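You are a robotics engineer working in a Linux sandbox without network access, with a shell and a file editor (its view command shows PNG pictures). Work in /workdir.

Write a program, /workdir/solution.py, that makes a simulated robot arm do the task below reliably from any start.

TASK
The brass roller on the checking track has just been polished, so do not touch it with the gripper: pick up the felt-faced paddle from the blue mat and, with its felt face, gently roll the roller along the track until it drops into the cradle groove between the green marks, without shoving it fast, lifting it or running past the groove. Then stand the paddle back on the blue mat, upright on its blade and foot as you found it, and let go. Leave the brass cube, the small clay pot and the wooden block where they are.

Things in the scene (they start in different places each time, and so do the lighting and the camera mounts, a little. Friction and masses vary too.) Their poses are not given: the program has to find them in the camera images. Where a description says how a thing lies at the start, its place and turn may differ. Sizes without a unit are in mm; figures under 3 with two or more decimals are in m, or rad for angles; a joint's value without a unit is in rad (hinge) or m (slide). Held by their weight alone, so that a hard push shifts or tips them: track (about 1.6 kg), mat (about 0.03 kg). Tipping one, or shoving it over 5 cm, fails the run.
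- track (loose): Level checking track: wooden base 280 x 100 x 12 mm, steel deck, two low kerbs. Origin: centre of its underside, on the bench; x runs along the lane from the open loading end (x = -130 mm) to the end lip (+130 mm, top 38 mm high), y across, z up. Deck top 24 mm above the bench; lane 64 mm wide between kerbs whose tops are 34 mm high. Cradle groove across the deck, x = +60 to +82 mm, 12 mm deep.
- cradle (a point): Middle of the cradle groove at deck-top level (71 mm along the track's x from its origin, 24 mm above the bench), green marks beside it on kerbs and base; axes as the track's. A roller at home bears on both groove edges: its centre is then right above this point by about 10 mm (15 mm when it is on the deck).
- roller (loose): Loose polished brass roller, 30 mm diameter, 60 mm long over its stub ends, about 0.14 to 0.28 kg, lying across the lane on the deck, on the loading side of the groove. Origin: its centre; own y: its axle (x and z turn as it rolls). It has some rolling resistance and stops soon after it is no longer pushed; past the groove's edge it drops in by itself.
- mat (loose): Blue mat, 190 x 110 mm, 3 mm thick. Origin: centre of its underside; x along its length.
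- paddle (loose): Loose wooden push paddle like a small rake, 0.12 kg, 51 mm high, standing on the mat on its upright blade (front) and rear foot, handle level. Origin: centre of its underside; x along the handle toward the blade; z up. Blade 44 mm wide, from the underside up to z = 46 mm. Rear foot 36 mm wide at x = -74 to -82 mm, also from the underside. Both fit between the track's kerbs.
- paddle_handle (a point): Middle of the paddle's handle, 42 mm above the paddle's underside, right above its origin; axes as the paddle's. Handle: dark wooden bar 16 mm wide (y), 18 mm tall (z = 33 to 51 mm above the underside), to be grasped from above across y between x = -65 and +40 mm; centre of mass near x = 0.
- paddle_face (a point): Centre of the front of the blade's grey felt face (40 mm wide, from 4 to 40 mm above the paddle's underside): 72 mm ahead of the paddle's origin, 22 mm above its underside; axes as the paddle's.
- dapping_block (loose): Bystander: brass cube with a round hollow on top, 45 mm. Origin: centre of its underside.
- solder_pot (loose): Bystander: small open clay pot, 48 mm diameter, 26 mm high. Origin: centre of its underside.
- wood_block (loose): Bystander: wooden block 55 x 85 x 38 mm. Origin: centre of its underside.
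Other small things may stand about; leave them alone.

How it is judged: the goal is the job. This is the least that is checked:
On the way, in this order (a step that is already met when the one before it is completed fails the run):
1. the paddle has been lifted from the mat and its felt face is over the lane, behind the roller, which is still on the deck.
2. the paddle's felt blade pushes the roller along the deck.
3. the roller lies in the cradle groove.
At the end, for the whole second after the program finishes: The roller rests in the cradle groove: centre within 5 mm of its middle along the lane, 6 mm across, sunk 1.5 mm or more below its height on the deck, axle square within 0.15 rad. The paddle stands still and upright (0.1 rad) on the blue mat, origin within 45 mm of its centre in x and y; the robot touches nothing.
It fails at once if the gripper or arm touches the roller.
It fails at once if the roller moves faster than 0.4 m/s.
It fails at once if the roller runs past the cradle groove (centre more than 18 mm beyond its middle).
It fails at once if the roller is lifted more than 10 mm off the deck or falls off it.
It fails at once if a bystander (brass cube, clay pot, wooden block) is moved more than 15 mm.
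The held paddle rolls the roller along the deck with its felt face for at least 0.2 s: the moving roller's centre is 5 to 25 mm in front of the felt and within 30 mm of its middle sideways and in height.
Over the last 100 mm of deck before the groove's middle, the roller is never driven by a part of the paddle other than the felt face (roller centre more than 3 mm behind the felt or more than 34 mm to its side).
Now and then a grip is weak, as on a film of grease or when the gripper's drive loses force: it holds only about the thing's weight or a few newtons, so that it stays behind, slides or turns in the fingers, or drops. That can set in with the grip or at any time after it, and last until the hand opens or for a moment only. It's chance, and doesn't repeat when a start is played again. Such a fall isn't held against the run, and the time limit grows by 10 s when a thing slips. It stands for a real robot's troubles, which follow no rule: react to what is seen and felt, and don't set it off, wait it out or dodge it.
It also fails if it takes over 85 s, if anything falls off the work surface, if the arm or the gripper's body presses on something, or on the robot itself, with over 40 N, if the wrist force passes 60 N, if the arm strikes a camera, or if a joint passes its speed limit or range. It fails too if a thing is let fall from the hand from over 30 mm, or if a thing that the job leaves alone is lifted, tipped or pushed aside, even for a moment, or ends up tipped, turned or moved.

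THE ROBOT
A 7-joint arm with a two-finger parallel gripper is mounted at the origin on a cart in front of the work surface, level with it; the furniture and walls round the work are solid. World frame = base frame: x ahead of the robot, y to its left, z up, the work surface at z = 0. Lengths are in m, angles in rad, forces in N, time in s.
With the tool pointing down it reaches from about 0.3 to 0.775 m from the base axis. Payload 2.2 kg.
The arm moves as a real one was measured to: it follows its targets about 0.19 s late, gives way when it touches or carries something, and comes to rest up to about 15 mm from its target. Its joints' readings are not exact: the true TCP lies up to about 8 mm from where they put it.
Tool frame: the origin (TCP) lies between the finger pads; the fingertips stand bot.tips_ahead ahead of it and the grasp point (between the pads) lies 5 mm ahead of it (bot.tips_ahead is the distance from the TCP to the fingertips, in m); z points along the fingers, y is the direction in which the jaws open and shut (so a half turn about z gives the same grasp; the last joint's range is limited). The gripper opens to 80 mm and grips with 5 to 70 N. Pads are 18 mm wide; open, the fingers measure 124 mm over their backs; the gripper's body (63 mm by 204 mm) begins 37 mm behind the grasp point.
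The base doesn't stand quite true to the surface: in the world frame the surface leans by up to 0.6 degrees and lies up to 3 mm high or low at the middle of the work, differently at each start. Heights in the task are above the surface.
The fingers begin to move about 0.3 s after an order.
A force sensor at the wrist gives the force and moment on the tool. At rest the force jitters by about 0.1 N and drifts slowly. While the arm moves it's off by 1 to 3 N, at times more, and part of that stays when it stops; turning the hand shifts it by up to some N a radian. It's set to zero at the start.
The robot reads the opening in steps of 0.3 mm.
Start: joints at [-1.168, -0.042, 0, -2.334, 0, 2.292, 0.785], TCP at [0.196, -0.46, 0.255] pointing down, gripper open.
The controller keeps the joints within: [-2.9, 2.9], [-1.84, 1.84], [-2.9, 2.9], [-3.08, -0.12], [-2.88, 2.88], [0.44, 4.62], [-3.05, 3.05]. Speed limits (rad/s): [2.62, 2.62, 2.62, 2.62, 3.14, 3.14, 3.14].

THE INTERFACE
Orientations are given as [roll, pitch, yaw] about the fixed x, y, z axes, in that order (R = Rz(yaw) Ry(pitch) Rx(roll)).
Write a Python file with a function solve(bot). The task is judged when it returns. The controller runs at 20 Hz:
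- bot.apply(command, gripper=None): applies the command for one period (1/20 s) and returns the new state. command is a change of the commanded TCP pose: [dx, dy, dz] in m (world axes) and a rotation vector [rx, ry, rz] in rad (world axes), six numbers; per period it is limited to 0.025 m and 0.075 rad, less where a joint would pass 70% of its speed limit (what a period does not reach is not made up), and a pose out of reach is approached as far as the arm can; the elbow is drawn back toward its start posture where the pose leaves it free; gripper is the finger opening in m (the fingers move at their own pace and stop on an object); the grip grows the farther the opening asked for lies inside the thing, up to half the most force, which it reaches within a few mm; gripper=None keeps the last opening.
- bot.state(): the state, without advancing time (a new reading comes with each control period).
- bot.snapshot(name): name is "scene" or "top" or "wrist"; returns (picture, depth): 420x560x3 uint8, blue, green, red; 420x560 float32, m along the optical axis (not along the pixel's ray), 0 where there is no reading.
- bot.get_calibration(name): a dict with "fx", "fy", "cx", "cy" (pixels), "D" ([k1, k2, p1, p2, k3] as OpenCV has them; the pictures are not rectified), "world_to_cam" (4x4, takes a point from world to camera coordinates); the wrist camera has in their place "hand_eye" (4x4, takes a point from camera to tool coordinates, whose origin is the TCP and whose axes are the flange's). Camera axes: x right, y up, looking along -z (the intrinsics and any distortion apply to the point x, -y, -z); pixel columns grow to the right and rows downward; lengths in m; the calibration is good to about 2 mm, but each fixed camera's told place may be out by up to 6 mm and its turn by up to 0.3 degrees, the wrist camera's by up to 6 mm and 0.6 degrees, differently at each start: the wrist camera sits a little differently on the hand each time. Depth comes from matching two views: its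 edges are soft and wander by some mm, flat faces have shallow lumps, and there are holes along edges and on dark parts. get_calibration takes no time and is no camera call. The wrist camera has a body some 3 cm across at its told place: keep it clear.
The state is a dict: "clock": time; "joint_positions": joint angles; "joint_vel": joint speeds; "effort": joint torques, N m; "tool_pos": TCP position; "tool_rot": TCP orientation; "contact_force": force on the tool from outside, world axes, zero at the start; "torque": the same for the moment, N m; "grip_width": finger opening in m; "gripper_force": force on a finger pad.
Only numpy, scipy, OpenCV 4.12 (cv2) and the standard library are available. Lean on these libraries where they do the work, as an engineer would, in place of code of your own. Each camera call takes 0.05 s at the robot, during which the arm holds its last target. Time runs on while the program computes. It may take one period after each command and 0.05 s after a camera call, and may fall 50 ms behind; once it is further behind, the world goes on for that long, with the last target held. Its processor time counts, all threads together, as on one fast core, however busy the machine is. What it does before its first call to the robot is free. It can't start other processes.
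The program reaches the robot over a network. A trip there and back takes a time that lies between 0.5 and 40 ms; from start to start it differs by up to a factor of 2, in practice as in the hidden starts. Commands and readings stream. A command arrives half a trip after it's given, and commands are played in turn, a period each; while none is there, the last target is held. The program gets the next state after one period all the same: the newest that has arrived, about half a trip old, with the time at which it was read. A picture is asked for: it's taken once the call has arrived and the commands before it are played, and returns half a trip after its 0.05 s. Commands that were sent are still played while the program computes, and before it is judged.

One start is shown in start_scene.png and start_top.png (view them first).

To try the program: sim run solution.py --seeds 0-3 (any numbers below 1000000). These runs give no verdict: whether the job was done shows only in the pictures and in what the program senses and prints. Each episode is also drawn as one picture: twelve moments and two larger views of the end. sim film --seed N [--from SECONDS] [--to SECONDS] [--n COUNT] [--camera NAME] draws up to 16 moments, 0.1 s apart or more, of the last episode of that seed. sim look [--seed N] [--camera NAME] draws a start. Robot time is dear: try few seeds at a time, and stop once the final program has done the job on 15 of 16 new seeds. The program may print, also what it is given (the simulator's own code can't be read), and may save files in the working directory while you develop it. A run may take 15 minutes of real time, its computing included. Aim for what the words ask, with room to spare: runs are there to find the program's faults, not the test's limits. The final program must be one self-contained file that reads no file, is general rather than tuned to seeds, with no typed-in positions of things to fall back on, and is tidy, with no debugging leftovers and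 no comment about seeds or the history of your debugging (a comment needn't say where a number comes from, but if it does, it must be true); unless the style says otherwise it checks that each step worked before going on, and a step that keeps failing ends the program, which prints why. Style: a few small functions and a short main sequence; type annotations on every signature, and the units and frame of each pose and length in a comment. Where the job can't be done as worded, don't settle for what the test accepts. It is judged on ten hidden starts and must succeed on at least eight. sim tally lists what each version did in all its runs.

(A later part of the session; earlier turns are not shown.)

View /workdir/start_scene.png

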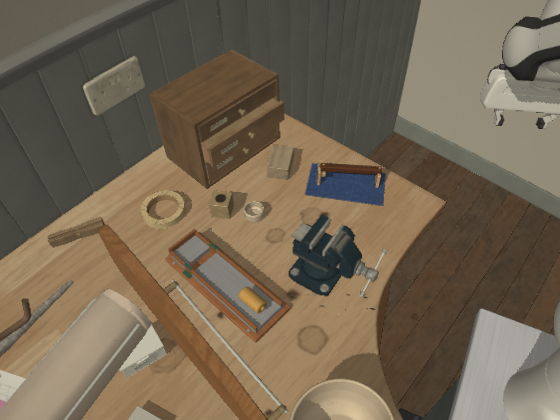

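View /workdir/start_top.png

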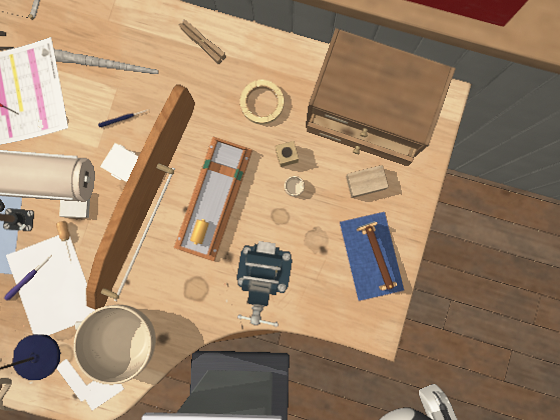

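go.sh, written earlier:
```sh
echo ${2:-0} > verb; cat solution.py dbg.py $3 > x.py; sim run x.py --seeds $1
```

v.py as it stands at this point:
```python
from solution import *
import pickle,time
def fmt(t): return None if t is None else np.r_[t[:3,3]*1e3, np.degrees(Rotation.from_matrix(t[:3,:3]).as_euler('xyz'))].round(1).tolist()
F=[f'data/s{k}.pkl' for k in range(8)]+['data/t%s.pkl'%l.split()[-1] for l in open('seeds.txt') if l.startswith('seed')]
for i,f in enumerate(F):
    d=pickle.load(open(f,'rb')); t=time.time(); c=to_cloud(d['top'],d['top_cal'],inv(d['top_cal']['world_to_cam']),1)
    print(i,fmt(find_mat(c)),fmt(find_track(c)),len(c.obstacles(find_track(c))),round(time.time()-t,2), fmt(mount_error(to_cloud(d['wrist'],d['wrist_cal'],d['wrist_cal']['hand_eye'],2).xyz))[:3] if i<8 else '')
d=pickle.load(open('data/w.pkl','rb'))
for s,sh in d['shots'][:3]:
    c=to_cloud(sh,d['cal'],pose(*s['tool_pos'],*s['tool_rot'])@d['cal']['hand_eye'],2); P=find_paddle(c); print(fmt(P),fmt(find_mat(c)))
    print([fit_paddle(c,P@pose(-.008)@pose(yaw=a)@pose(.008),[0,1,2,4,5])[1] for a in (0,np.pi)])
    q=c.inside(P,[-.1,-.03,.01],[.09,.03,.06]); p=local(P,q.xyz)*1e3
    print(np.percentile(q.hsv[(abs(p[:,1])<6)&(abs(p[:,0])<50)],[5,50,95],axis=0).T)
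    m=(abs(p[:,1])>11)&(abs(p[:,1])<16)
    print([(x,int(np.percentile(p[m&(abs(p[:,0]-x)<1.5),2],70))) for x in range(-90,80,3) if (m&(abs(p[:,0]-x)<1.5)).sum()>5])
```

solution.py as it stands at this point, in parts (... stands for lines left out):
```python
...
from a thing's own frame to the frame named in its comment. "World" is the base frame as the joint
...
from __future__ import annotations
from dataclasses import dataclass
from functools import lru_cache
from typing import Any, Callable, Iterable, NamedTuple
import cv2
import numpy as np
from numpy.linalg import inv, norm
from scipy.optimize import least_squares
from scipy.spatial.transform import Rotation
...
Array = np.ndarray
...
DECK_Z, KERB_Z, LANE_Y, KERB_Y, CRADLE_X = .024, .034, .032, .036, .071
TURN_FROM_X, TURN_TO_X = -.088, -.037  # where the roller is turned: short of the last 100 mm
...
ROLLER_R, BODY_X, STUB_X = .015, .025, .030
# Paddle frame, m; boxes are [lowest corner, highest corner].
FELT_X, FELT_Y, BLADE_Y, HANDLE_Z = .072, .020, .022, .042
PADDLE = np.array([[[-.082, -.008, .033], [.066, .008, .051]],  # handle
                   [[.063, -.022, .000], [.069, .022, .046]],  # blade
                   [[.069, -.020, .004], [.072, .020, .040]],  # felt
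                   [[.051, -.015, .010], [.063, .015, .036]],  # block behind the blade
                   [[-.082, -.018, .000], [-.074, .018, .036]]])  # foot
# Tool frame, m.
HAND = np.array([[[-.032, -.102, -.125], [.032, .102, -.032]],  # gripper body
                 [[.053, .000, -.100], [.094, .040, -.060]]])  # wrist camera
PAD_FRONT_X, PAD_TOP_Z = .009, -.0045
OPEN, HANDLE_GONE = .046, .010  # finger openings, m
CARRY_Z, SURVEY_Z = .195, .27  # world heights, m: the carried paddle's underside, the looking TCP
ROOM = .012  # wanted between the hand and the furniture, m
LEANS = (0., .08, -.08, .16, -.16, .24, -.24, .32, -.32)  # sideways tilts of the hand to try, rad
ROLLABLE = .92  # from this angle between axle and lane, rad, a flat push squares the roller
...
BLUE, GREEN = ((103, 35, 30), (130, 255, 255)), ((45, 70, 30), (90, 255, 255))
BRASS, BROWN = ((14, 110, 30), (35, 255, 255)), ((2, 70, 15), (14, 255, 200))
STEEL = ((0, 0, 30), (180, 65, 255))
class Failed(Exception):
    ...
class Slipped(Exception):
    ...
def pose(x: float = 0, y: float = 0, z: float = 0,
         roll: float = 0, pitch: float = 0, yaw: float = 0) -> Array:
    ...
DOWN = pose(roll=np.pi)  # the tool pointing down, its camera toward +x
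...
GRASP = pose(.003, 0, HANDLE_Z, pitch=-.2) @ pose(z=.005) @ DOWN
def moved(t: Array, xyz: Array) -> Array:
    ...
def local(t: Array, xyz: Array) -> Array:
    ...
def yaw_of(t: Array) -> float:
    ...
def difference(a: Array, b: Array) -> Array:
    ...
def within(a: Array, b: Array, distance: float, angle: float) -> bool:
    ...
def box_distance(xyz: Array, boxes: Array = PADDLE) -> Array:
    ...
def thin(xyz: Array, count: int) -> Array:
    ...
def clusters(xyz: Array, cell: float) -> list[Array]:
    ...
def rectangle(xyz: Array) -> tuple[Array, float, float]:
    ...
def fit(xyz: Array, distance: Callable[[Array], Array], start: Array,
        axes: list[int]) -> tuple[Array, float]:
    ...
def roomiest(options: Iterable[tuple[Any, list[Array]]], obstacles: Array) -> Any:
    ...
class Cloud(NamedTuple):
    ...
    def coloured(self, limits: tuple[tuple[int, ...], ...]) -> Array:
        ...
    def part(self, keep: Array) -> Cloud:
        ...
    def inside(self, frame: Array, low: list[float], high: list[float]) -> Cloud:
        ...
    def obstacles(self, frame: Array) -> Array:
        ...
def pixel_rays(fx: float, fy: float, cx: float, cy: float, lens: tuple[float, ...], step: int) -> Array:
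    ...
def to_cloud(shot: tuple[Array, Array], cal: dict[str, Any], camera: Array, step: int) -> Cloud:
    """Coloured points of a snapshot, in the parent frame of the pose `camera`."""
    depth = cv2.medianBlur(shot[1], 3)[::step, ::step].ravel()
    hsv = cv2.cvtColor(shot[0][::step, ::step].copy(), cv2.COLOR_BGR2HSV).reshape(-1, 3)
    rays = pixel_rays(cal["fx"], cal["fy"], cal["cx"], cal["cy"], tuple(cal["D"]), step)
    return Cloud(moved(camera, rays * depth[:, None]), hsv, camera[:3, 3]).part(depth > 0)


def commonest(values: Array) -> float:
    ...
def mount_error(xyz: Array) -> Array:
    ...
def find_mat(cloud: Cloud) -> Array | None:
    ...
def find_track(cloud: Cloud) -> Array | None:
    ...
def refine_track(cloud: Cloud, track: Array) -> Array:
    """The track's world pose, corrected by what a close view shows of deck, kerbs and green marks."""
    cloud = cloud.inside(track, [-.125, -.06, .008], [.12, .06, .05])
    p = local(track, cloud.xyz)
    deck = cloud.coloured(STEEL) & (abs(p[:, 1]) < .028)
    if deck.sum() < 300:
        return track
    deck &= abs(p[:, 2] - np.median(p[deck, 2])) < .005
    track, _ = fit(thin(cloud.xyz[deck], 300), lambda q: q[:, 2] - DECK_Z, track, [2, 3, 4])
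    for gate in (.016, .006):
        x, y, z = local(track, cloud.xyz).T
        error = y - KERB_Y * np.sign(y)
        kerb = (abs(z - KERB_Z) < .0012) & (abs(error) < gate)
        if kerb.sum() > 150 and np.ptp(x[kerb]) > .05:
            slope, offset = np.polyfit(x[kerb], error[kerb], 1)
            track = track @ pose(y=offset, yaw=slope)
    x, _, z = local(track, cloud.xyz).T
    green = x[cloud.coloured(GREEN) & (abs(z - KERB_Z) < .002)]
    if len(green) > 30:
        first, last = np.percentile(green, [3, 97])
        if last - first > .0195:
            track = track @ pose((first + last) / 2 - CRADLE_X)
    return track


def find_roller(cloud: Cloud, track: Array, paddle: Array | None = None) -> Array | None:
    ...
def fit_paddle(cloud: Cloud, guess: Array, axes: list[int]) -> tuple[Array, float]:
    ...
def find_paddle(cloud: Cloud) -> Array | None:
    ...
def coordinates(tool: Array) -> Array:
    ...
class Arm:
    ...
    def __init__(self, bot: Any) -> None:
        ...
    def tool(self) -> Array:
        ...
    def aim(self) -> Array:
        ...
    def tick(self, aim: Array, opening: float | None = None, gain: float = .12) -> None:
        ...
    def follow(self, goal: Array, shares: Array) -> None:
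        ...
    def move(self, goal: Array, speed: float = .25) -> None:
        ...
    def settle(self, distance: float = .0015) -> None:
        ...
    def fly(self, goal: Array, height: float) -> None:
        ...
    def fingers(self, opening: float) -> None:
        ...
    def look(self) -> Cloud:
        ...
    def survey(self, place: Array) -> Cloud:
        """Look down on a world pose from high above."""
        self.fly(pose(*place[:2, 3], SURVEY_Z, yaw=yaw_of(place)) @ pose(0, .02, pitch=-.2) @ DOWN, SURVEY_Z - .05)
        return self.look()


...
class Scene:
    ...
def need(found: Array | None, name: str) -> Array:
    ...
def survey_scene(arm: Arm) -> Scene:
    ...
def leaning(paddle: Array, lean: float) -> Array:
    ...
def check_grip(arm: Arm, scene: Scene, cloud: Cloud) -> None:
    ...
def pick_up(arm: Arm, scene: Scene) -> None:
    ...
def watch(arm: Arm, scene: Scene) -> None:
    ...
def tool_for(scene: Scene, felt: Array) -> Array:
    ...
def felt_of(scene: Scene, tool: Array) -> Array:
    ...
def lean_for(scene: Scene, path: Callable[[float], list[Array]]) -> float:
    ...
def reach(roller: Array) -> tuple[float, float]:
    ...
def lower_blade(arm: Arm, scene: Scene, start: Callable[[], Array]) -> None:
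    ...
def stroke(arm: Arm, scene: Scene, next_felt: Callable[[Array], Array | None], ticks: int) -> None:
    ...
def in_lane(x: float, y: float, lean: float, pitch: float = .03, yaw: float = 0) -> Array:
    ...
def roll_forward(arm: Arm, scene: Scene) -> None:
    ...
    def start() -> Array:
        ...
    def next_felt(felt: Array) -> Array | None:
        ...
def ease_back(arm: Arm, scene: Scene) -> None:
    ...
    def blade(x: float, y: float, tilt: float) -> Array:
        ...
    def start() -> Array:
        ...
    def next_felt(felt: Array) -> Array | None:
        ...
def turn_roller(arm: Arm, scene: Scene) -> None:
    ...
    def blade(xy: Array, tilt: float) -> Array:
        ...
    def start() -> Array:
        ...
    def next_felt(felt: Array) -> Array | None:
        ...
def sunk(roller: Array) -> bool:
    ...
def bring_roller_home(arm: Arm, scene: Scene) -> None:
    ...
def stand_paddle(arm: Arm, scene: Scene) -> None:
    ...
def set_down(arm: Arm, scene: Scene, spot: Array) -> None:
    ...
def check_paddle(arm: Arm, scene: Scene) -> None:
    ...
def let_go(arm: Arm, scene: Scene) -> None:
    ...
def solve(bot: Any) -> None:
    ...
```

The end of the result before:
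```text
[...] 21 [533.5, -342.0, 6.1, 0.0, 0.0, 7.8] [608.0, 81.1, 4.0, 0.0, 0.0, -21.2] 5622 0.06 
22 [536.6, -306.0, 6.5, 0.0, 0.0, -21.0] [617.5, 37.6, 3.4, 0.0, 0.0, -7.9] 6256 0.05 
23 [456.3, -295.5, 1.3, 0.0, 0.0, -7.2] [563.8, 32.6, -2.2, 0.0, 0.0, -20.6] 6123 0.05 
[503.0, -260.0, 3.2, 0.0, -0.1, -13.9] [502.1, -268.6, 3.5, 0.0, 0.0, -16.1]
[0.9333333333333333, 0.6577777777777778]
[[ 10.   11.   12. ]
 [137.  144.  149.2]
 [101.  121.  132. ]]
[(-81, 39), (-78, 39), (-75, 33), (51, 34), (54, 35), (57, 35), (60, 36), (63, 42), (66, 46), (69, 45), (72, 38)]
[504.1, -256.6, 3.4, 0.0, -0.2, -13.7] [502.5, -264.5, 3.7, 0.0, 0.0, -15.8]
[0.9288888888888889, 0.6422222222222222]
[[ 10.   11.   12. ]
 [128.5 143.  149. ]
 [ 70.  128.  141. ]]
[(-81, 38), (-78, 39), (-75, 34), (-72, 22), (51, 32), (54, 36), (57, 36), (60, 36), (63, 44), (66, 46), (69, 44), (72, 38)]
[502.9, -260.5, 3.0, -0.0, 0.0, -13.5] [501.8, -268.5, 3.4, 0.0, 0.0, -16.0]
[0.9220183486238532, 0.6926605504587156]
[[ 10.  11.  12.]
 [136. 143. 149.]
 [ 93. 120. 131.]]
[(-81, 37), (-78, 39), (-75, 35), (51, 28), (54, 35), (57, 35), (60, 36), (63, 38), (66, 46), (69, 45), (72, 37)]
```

```bash
cd /workdir; sed -i 's/\[-.074, .018, .036\]/[-.074, .018, .039]/' solution.py; bash go.sh 16 1
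```

```text
seed 16: ran (6.77 s)
  peaks (forces smoothed over 0.04 s; joint_speed as a share of its limit): {'wrist_N': 0.9, 'joint_speed': 0.38}
  printed:
    survey_scene 0.0-3.4 
    pick_up 3.4-5.5 roller -46.4 -1.6 38.4 8.4 | held 2.0 -0.0 46.9 -0.0 -11.5 0.0 | onmat -6.9 8.8 -0.5 0.0 0.9 8.4 q7 -0.00
    Stopped: there is no room for the hand.
    key 0.59847
seed 16 drawn, picture: /workdir/pics/film_43_16.png
1 run
```

```bash
cd /workdir; cat > v.py <<'E'
from solution import *
import pickle,glob
def fmt(t): return None if t is None else np.r_[t[:3,3]*1e3, np.degrees(Rotation.from_matrix(t[:3,:3]).as_euler('xyz'))].round(1).tolist()
S=[pickle.load(open(f,'rb')) for f in sorted(glob.glob('data/r0.59847/*'))]
top=to_cloud(*S[1]); c=to_cloud(*S[2]); tr=find_track(top); t=refine_track(c,refine_track(c,tr)); print(fmt(tr),fmt(t))
p=local(t,c.xyz); g=c.coloured(GREEN)&(abs(p[:,1])<.06)&(abs(p[:,2]-KERB_Z)<.002); print(g.sum(),np.percentile(p[g,0],[0,3,10,50,90,97,100]))
c=to_cloud(*S[3]); P=find_paddle(c); o=c.obstacles(P); d=box_distance(local(P@GRASP,o),HAND); print((local(P,o[np.argsort(d)[:20]])*1e3).round())
cv2.imwrite('a.png',np.hstack([S[2][0][0],S[3][0][0]]))
E
python3 v.py
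```

View /workdir/a.png

```text
[621.8, 31.0, 7.0, 0.0, 0.0, -14.8] [621.5, 30.0, 5.3, -1.5, -0.9, -14.8]
68 [0.07391356 0.0748844  0.07613449 0.0843621  0.09171063 0.0932587
 0.0936974 ]
[[-32.  83. 154.]
 [-20.  91. 148.]
 [-37.  -2. 156.]
 [-20.  93. 147.]
 [-35.  -2. 159.]
 [-22.  97. 141.]
 [-49.  88. 156.]
 [ -9.  93. 169.]
 [-42.  83. 164.]
 [-25. 102. 134.]
 [-31.  -3. 173.]
 [-60.   3. 163.]
 [-53. -25. 124.]
 [-14. 111. 174.]
 [-26.  72. 181.]
 [-70. -34. 144.]
 [-30.  -2.  52.]
 [-29.  -4.  52.]
 [-38.   1.  51.]
 [-33.   3.  51.]]
```

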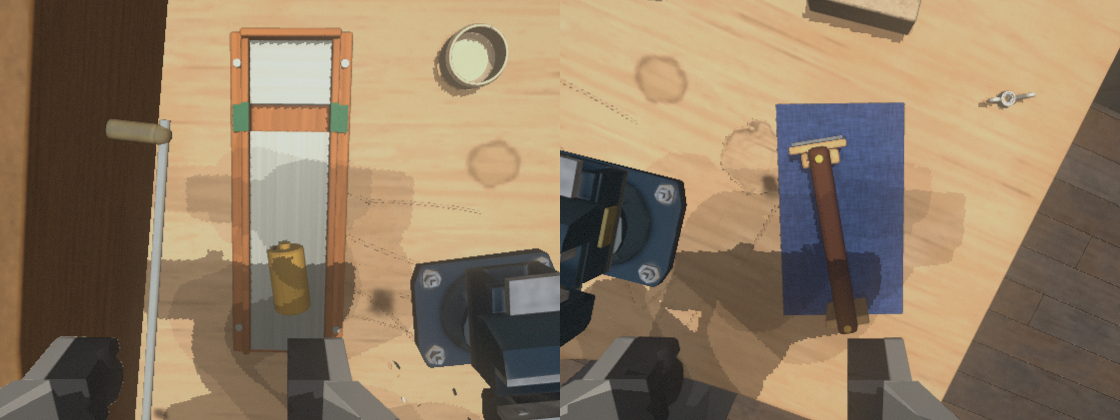

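```bash
cd /workdir; python3 - <<'E'
s=open('solution.py').read()
s=s.replace('''    depth = cv2.medianBlur(shot[1], 3)[::step, ::step].ravel()
''','''    depth = cv2.medianBlur(shot[1], 3)
    steady = cv2.morphologyEx(depth, cv2.MORPH_GRADIENT, np.ones((5, 5))) < .12 * depth  # no hole, no edge
    depth, steady = depth[::step, ::step].ravel(), steady[::step, ::step].ravel()
''').replace(".part(depth > 0)",".part(steady)")
s=s.replace("np.percentile(green, [3, 97])","np.percentile(green, [1, 99])").replace("> .0195","> .017")
s=s.replace("pose(0, .02, pitch=-.2)","pose(-.025, .02, pitch=-.2)")
open('solution.py','w').write(s)
E
cat >> v.py <<'E'
for k in range(8):
    d=pickle.load(open(f'data/s{k}.pkl','rb')); print(fmt(mount_error(to_cloud(d['wrist'],d['wrist_cal'],d['wrist_cal']['hand_eye'],2).xyz))[:3])
E
python3 v.py | tr '\n' ' '; bash go.sh 16 1
```

```text
[621.8, 31.0, 7.0, 0.0, 0.0, -14.8] [633.9, 26.8, 5.5, -1.4, -0.9, -14.8] 67 [0.0611108  0.06206298 0.06323637 0.07138277 0.07891006 0.08046525  0.08089467] [[-30.  -1.  52.]  [-29.  -3.  52.]  [-38.   2.  51.]  [-36.  -3.  51.]  [-33.   4.  51.]  [-35.  -0.  51.]  [-40.  -3.  51.]  [-41.   5.  51.]  [-38.   5.  50.]  [-30.   4.  51.]  [-27.  -2.  51.]  [-43.  -0.  51.]  [-45.  -0.  52.]  [-43.   3.  51.]  [-25.   1.  51.]  [-22.   1.  52.]  [-29.   7.  50.]  [-33.   7.  49.]  [-23.  -4.  51.]  [-32.  -6.  49.]] [2.8, 4.3, 1.6] [3.3, -2.0, 2.8] [-0.4, -0.2, 3.3] [5.1, -0.4, -0.2] [-3.7, -1.2, -2.1] [0.3, -1.6, 4.9] [-0.8, -0.0, -3.6] [0.1, 2.1, 2.1] seed 16: ran (70.73 s, 0.1 s of it while the program computed)
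  peaks (forces smoothed over 0.04 s; joint_speed as a share of its limit): {'wrist_N': 2.52, 'joint_speed': 0.53}
  printed:
    survey_scene 0.0-3.4 
      room option 0 21 -> 21
    pick_up 3.4-11.8 roller -57.7 -1.5 38.5 7.6 | held 2.5 -0.7 47.6 -0.0 -11.2 -0.0 | onmat -3.2 13.5 15.4 0.2 0.7 7.9 q7 -0.28
      room option 4 5 -> 18
      17.1 r -57.2 -1.0 38.5 7.6 felt -12.8 3.5 64.9 -8.6 10.2 -179.1 cor [ 42.1 -21.6] F [-0.2  0.6 -1.3] 62ms
      18.0 r -59.1 -1.3 38.6 7.4 felt -16.1 4.5 39.7 -9.0 11.6 -179.9 cor [ 40.7 -20. ] F [-0.8  0.7 -1.3] 47ms
      18.8 r -59.5 -1.4 38.6 7.6 felt -17.3 4.8 29.9 -9.2 11.5 -179.9 cor [ 39.9 -19.6] F [-1.   0.4 -1.4] 49ms
      19.0 r -59.4 -1.6 38.6 8.3 felt -18.1 5.2 28.0 -9.3 11.5 -179.9 cor [ 38.8 -19.4] F [-0.4  1.1 -1.4] 55ms
      19.3 r -60.1 -1.5 38.6 7.9 felt -20.9 6.5 26.3 -9.3 11.5 180.0 cor [ 37.  -17.6] F [-0.1  0.6  0.4] 46ms
      19.6 r -61.0 -1.4 38.6 7.6 felt -29.4 7.3 26.3 -9.5 11.6 179.7 cor [ 29.6 -15.7] F [ 0.2  0.2 -0.5] 50ms
      19.9 r -71.9 -1.5 38.6 5.3 felt -40.1 6.1 26.7 -9.3 11.7 179.9 cor [ 30.3 -15.6] F [-0.6  0.6 -1.3] 56ms
      20.2 r -81.5 -2.3 38.6 2.9 felt -49.3 3.6 28.4 -9.1 11.4 -179.9 cor [ 31.3 -16.1] F [-0.1  1.  -1.4] 64ms
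      20.4 r -86.2 -2.9 38.6 1.1 felt -54.4 1.2 30.9 -9.1 11.4 180.0 cor [ 31.2 -17. ] F [ 0.3  1.3 -1.3] 52ms
      20.9 r -87.5 -3.6 38.6 0.1 felt -55.4 -0.7 32.4 -9.2 11.4 179.8 cor [ 31.8 -17.6] F [-0.4  0.7 -1.3] 41ms
    ease_back 11.8-21.4 roller -87.5 -3.6 38.6 0.1 | held 2.4 -0.8 47.6 -0.0 -11.2 0.0 | onmat 181.2 323.6 41.8 -8.1 12.6 155.7 q7 -2.20
      room option 4 -5 -> 20
      27.5 r -92.9 4.6 38.6 1.3 felt -123.9 -35.9 74.3 -9.9 1.3 -0.9 cor [-31.1 -19.5] F [ 0.8  0.2 -0.9] 48ms
      28.3 r -95.8 4.0 38.5 0.4 felt -130.7 -26.1 54.7 -9.1 1.9 0.7 cor [-35.2  -9.4] F [ 0.3  1.1 -0.8] 36ms
      29.1 r -95.5 4.3 38.4 1.1 felt -134.0 -27.5 42.5 -9.4 1.8 -0.1 cor [-38.7 -10.7] F [ 0.3 -0.1 -1. ] 35ms
      29.3 r -94.6 4.1 38.4 0.5 felt -133.2 -27.6 41.2 -9.3 2.3 -0.1 cor [-38.7 -11.1] F [ 0.4  0.2 -1.2] 32ms
      29.6 r -94.8 4.1 38.4 0.7 felt -130.9 -28.8 42.2 -9.0 1.8 -0.3 cor [-36.2 -12. ] F [ 0.3  0.3 -1.2] 35ms
      29.8 r -94.9 4.6 38.4 1.0 felt -130.0 -27.9 42.9 -9.1 1.5 -0.2 cor [-35.2 -11.5] F [ 0.3  0.8 -1.2] 41ms
      30.0 r -94.7 4.2 38.5 1.2 felt -127.1 -27.2 44.7 -8.8 1.1 -0.2 cor [-32.6 -10.4] F [ 0.6  0.2 -1. ] 38ms
      30.3 r -94.5 4.4 38.5 1.5 felt -125.1 -27.1 45.8 -8.9 1.1 -0.2 cor [-30.8 -10.4] F [ 0.3 -0.2 -1.5] 43ms
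      30.5 r -93.5 4.1 38.4 1.2 felt -121.5 -26.8 46.1 -8.8 1.0 -0.1 cor [-28.1 -10. ] F [-0.1  0.1 -0.6] 34ms
      30.7 r -91.7 4.4 38.5 1.0 felt -119.3 -26.6 45.2 -8.9 1.0 -0.0 cor [-27.7 -10.1] F [-0.  -0.2 -1. ] 47ms
      30.9 r -89.6 4.9 38.6 2.6 felt -117.3 -26.0 44.2 -8.7 1.4 0.1 cor [-28.2  -9.2] F [-0.3 -0.  -1.1] 53ms
      31.2 r -86.9 5.6 38.5 4.8 felt -114.8 -25.8 43.9 -8.6 1.5 0.1 cor [-28.8  -8.6] F [-0.1  0.3 -0.3] 31ms
      31.4 r -84.7 -0.4 38.6 6.2 felt -113.8 -32.0 44.2 -8.6 1.7 -2.5 cor [-29.2  -8.1] F [-0.2  0.6 -0.5] 36ms
      31.6 r -82.6 1.0 38.6 10.0 felt -110.7 -32.3 44.4 -8.7 1.8 -1.7 cor [-29.3  -8. ] F [-0.3  0.5 -0.1] 46ms
      31.9 r -80.2 0.7 38.6 12.1 felt -108.0 -34.1 44.2 -9.2 2.1 -1.3 cor [-29.6  -8.4] F [-0.1  0.3 -1. ] 32ms
      32.1 r -79.2 1.9 38.7 16.3 felt -105.2 -34.6 44.3 -9.2 1.9 -1.2 cor [-29.1  -8.3] F [-0.3  0.7  0.1] 44ms
      32.3 r -77.5 0.9 38.6 16.8 felt -104.2 -36.3 44.3 -9.4 2.0 -2.9 cor [-29.4  -8.7] F [-0.2 -0.  -1. ] 45ms
      32.6 r -76.3 2.7 38.6 21.9 felt -100.8 -36.4 44.7 -9.6 1.8 -1.7 cor [-29.2  -8.5] F [-0.4  0.7  0. ] 38ms
      32.8 r -74.5 2.2 38.6 23.2 felt -98.3 -38.6 44.7 -10.1 2.2 -0.4 cor [-29.8  -9.4] F [-0.3 -0.4 -0.9] 54ms
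      33.0 r -72.9 3.9 38.6 27.8 felt -95.2 -38.6 45.1 -10.1 2.1 -0.2 cor [-29.9  -9.1] F [-0.1  0.6 -0.8] 39ms
      33.2 r -72.1 4.4 38.6 30.8 felt -92.9 -39.3 44.8 -9.7 1.9 -0.1 cor [-29.7  -9.4] F [-0.3  0.2 -1.1] 44ms
      33.5 r -71.2 6.3 38.6 37.9 felt -87.5 -39.8 44.6 -9.5 1.9 3.6 cor [-29.6  -9.5] F [ 0.2  0.  -1.1] 68ms
      34.0 r -70.6 8.7 38.6 38.4 felt -88.0 -37.3 44.4 -9.5 1.8 1.1 cor [-29.8  -9.1] F [-0.4 -0.2 -0.8] 37ms
    turn_roller 21.4-34.5 roller -70.6 8.7 38.6 38.4 | held 2.6 -0.7 47.4 -0.0 -11.4 0.0 | onmat 12.6 357.2 40.9 -9.9 1.2 -18.4 q7 1.51
      room option 0 16 -> 16
      36.3 r -73.3 3.9 38.6 42.0 felt -111.1 -5.5 60.4 0.7 1.7 3.9 cor [-22.  34.] F [ 0.4  0.2 -1.1] 34ms
      37.1 r -74.2 4.5 38.5 41.9 felt -113.2 1.6 38.6 -0.3 2.1 0.2 cor [-17.5  38.7] F [ 0.6  0.1 -1.4] 46ms
      38.7 r -74.8 4.8 38.4 42.2 felt -111.6 0.3 24.8 -0.2 1.7 -0.1 cor [-16.7  36.1] F [ 0.2 -0.  -1.1] 50ms
      39.0 r -75.0 4.7 38.5 41.8 felt -111.8 0.2 24.6 -0.3 1.4 -0.1 cor [-17.   36.1] F [ 0.5  0.2 -1. ] 53ms
      39.3 r -74.3 4.8 38.4 42.4 felt -110.5 0.1 25.2 -0.2 1.7 -0.2 cor [-16.3  35.5] F [-0.2  0.3 -0.8] 43ms
      39.6 r -74.2 4.2 38.4 43.0 felt -107.6 -1.2 27.6 0.0 1.1 0.4 cor [-14.4  33.5] F [ 0.4  0.1 -1. ] 56ms
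      39.9 r -73.8 3.9 38.5 42.0 felt -103.4 -0.7 29.8 0.3 1.1 0.1 cor [-11.7  31.2] F [ 0.4  0.1 -1.5] 56ms
      40.1 r -71.2 1.2 38.6 41.6 felt -99.6 1.6 32.4 0.8 0.8 -0.1 cor [-7.6 34. ] F [ 0.3 -0.1 -1.1] 38ms
      40.4 r -67.6 -2.9 38.4 42.6 felt -97.2 1.3 33.3 1.0 1.2 0.1 cor [-5.5 37.7] F [ 0.4 -0.3 -1.1] 38ms
      40.9 r -66.1 -5.4 38.3 42.8 felt -97.4 0.3 31.9 0.6 1.9 0.3 cor [-5.5 40.1] F [ 1.1  0.6 -0.9] 45ms
    roll_forward 34.5-41.4 roller -66.1 -5.4 38.3 42.8 | held 2.7 -0.7 47.5 -0.0 -11.3 0.0 | onmat 19.9 404.3 27.8 -0.2 1.1 -24.1 q7 1.41
      room option 4 -7 -> 16
      43.2 r -65.2 -5.5 38.6 39.5 felt -92.9 -50.8 81.6 -9.5 1.4 -2.4 cor [-36.6  -2. ] F [ 0.5  0.3 -0.8] 40ms
      44.1 r -65.4 -4.8 38.6 39.0 felt -91.0 -51.8 54.0 -9.8 2.3 -0.8 cor [-36.4  -4.8] F [ 0.6  0.6 -1.5] 43ms
      45.7 r -66.2 -4.3 38.6 39.1 felt -88.5 -49.4 41.0 -9.1 1.4 0.2 cor [-32.9  -5.1] F [ 0.3  0.3 -0.9] 35ms
      45.9 r -65.9 -4.6 38.6 39.0 felt -88.4 -48.8 41.1 -9.1 1.3 0.2 cor [-32.5  -4.4] F [-0.1 -0.1 -1.4] 51ms
      46.1 r -64.8 -4.0 38.7 39.5 felt -84.0 -47.4 43.8 -8.9 1.0 0.1 cor [-29.5  -5.5] F [ 0.3 -0.  -0.8] 44ms
      46.4 r -63.6 -3.2 38.6 39.5 felt -81.5 -47.3 45.4 -8.9 0.8 -0.2 cor [-28.9  -6.9] F [-0.2  0.1 -1.1] 38ms
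      46.6 r -59.7 -0.2 38.6 39.6 felt -77.4 -47.0 48.1 -8.5 0.7 -0.3 cor [-30.4  -9.2] F [0.1 0.1 0.1] 43ms
      46.8 r -58.6 0.5 38.7 40.0 felt -75.8 -48.1 48.6 -8.4 0.7 -0.2 cor [-31.2 -10.6] F [-0.1 -0.4 -0.9] 47ms
      47.1 r -63.3 -2.8 38.6 43.4 felt -72.7 -46.8 48.1 -9.0 1.1 -0.2 cor [-23.  -10.8] F [-0.3  0.3 -0.5] 49ms
      47.3 r -61.9 -1.5 38.6 46.1 felt -70.7 -45.8 46.1 -9.1 1.6 -0.1 cor [-23.3 -10.3] F [-0. -0. -1.] 35ms
      47.5 r -60.4 -1.4 38.6 47.7 felt -68.1 -46.3 44.8 -9.2 1.6 -0.1 cor [-23.3 -10.9] F [-0.  -0.4 -0.7] 30ms
      47.8 r -59.1 0.2 38.7 50.5 felt -65.6 -45.6 44.4 -9.2 1.6 -0.0 cor [-23.7 -11.2] F [ 0.1 -0.4 -1. ] 47ms
      48.0 r -58.4 0.7 38.7 52.8 felt -63.8 -45.2 44.2 -9.1 1.6 0.0 cor [-23.6 -11.2] F [ 0.3 -0.2 -0.6] 63ms
      48.2 r -57.6 1.7 38.6 55.4 felt -61.8 -44.5 44.4 -9.2 1.7 0.0 cor [-23.6 -11.2] F [ 0.6 -0.  -1. ] 42ms
      48.5 r -56.7 1.7 38.6 58.0 felt -59.3 -44.7 44.2 -9.0 1.7 0.5 cor [-23.6 -11.4] F [-0.2 -0.4 -0.8] 36ms
      48.7 r -55.9 1.8 38.6 59.5 felt -57.4 -44.6 44.3 -9.4 1.6 0.5 cor [-23.2 -11.8] F [ 0.2 -0.4 -0.5] 50ms
      49.2 r -55.5 2.1 38.6 60.5 felt -57.0 -44.0 44.2 -9.5 1.8 -0.6 cor [-23.  -11.5] F [-0.4 -1.3 -0.3] 40ms
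    turn_roller 41.4-49.7 roller -55.5 2.1 38.6 60.5 | held 2.8 -0.6 47.6 -0.0 -11.3 0.0 | onmat 39.2 343.7 41.2 -10.1 1.2 -22.3 q7 1.51
      room option 0 16 -> 16
      51.5 r -50.1 1.8 38.3 66.6 felt -94.4 -3.4 63.5 0.8 2.2 3.0 cor [-4.4 47.3] F [ 0.4  0.1 -1. ] 53ms
      52.3 r -50.2 1.0 38.6 65.9 felt -83.7 0.0 37.7 -0.4 1.5 -1.0 cor [ 3.9 37.9] F [ 0.9  0.4 -1.1] 50ms
      54.0 r -51.6 0.5 38.5 65.5 felt -82.7 0.9 24.5 -0.1 1.8 -0.0 cor [ 5.7 36.7] F [ 0.6  0.1 -1. ] 45ms
      54.2 r -50.9 0.8 38.5 66.2 felt -82.5 0.7 24.2 0.1 1.9 0.1 cor [ 5.4 36.9] F [ 0.2  0.  -1.3] 42ms
      54.5 r -48.7 1.3 38.5 65.9 felt -75.5 -1.1 26.5 0.5 1.6 -0.2 cor [ 5.2 31.5] F [ 0.6 -0.2 -0.6] 47ms
      54.8 r -40.1 -1.0 38.6 66.7 felt -64.7 -0.1 33.2 0.8 0.7 -0.1 cor [ 9.5 30.7] F [-0.2  0.7 -0.6] 42ms
      55.1 r -32.1 -4.6 38.6 67.1 felt -55.9 1.3 36.3 0.7 0.6 0.4 cor [14.6 32.1] F [-0.9  1.1 -0.5] 44ms
      55.4 r -26.2 -4.8 38.5 73.7 felt -46.3 1.1 33.3 0.4 1.2 0.4 cor [19.1 26.6] F [ 0.7  0.1 -1. ] 45ms
      55.6 r -17.9 -5.3 38.3 79.4 felt -36.3 0.2 29.1 -0.2 1.6 0.4 cor [21.7 22.8] F [-0.2  0.2 -1.8] 53ms
      55.9 r -9.1 -5.6 38.5 83.3 felt -26.5 0.5 27.6 -0.1 1.6 0.4 cor [23.9 20.5] F [-0.3  0.6 -1.3] 57ms
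      56.2 r -0.7 -6.0 38.4 85.4 felt -17.5 0.2 27.8 0.2 1.8 0.2 cor [24.8 18.8] F [-0.3  0.8 -1.2] 61ms
      56.5 r 7.6 -6.2 38.5 87.0 felt -8.8 0.0 28.6 -0.1 1.7 0.0 cor [25.4 17.6] F [-0.2  0.4 -1.3] 69ms
      56.8 r 15.6 -6.2 38.5 87.8 felt -0.6 0.5 28.8 0.0 1.7 -0.0 cor [26.  17.1] F [ 0.5  0.6 -1. ] 48ms
      57.0 r 24.6 -6.5 38.6 88.9 felt 8.8 0.0 28.8 -0.2 1.7 0.1 cor [26.2 16.3] F [ 0.4 -0.4 -1.1] 57ms
      57.3 r 33.7 -6.5 38.5 89.6 felt 18.0 -0.1 28.7 0.0 1.6 0.0 cor [26.3 15.8] F [ 0.2  0.3 -0.8] 46ms
      57.6 r 42.6 -6.7 38.6 90.0 felt 27.0 -0.3 28.6 0.1 1.7 0.1 cor [26.4 15.5] F [ 0.3  0.2 -1. ] 48ms
      57.9 r 50.5 -6.7 38.6 90.1 felt 34.9 0.1 28.5 -0.1 1.8 -0.0 cor [26.9 15.4] F [-0.4  0.8 -1.4] 52ms
      58.1 r 63.3 -6.6 38.2 90.1 felt 47.0 0.8 27.9 -0.3 1.9 0.1 cor [27.4 16.1] F [ 0.4  0.3 -0.6] 49ms
      58.4 r 70.3 -5.2 35.4 83.1 felt 51.3 -0.1 28.2 -0.0 1.6 -0.3 cor [22.7 21.7] F [ 0.5  0.  -1. ] 56ms
      58.9 r 70.7 -5.2 35.4 84.9 felt 54.4 0.3 27.9 0.1 1.5 -0.3 cor [24.  18.3] F [ 0.2  0.5 -0.9] 61ms
    roll_forward 49.7-59.5 roller 70.7 -5.2 35.4 84.9 | held 2.4 -0.3 47.8 -0.0 -11.1 0.0 | onmat 151.1 342.9 24.9 -0.6 0.6 -24.6 q7 1.22
      room option 0 22 -> 22
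    stand_paddle 59.5-67.7 roller 70.7 -5.2 35.4 84.9 | held 2.7 -0.5 47.8 -0.0 -11.2 0.0 | onmat 5.0 0.0 0.0 0.0 0.0 0.0 q7 -0.14
    check_paddle 67.7-69.4 roller 70.7 -5.2 35.4 84.9 | held 2.7 -0.5 47.8 -0.0 -11.2 0.0 | onmat 2.7 -5.3 -0.9 -2.2 0.8 0.3 q7 -0.09
    Done: the roller is in the cradle and the paddle stands on the mat.
    key 0.59847
seed 16 drawn, picture: /workdir/pics/film_44_16.png
1 run
```

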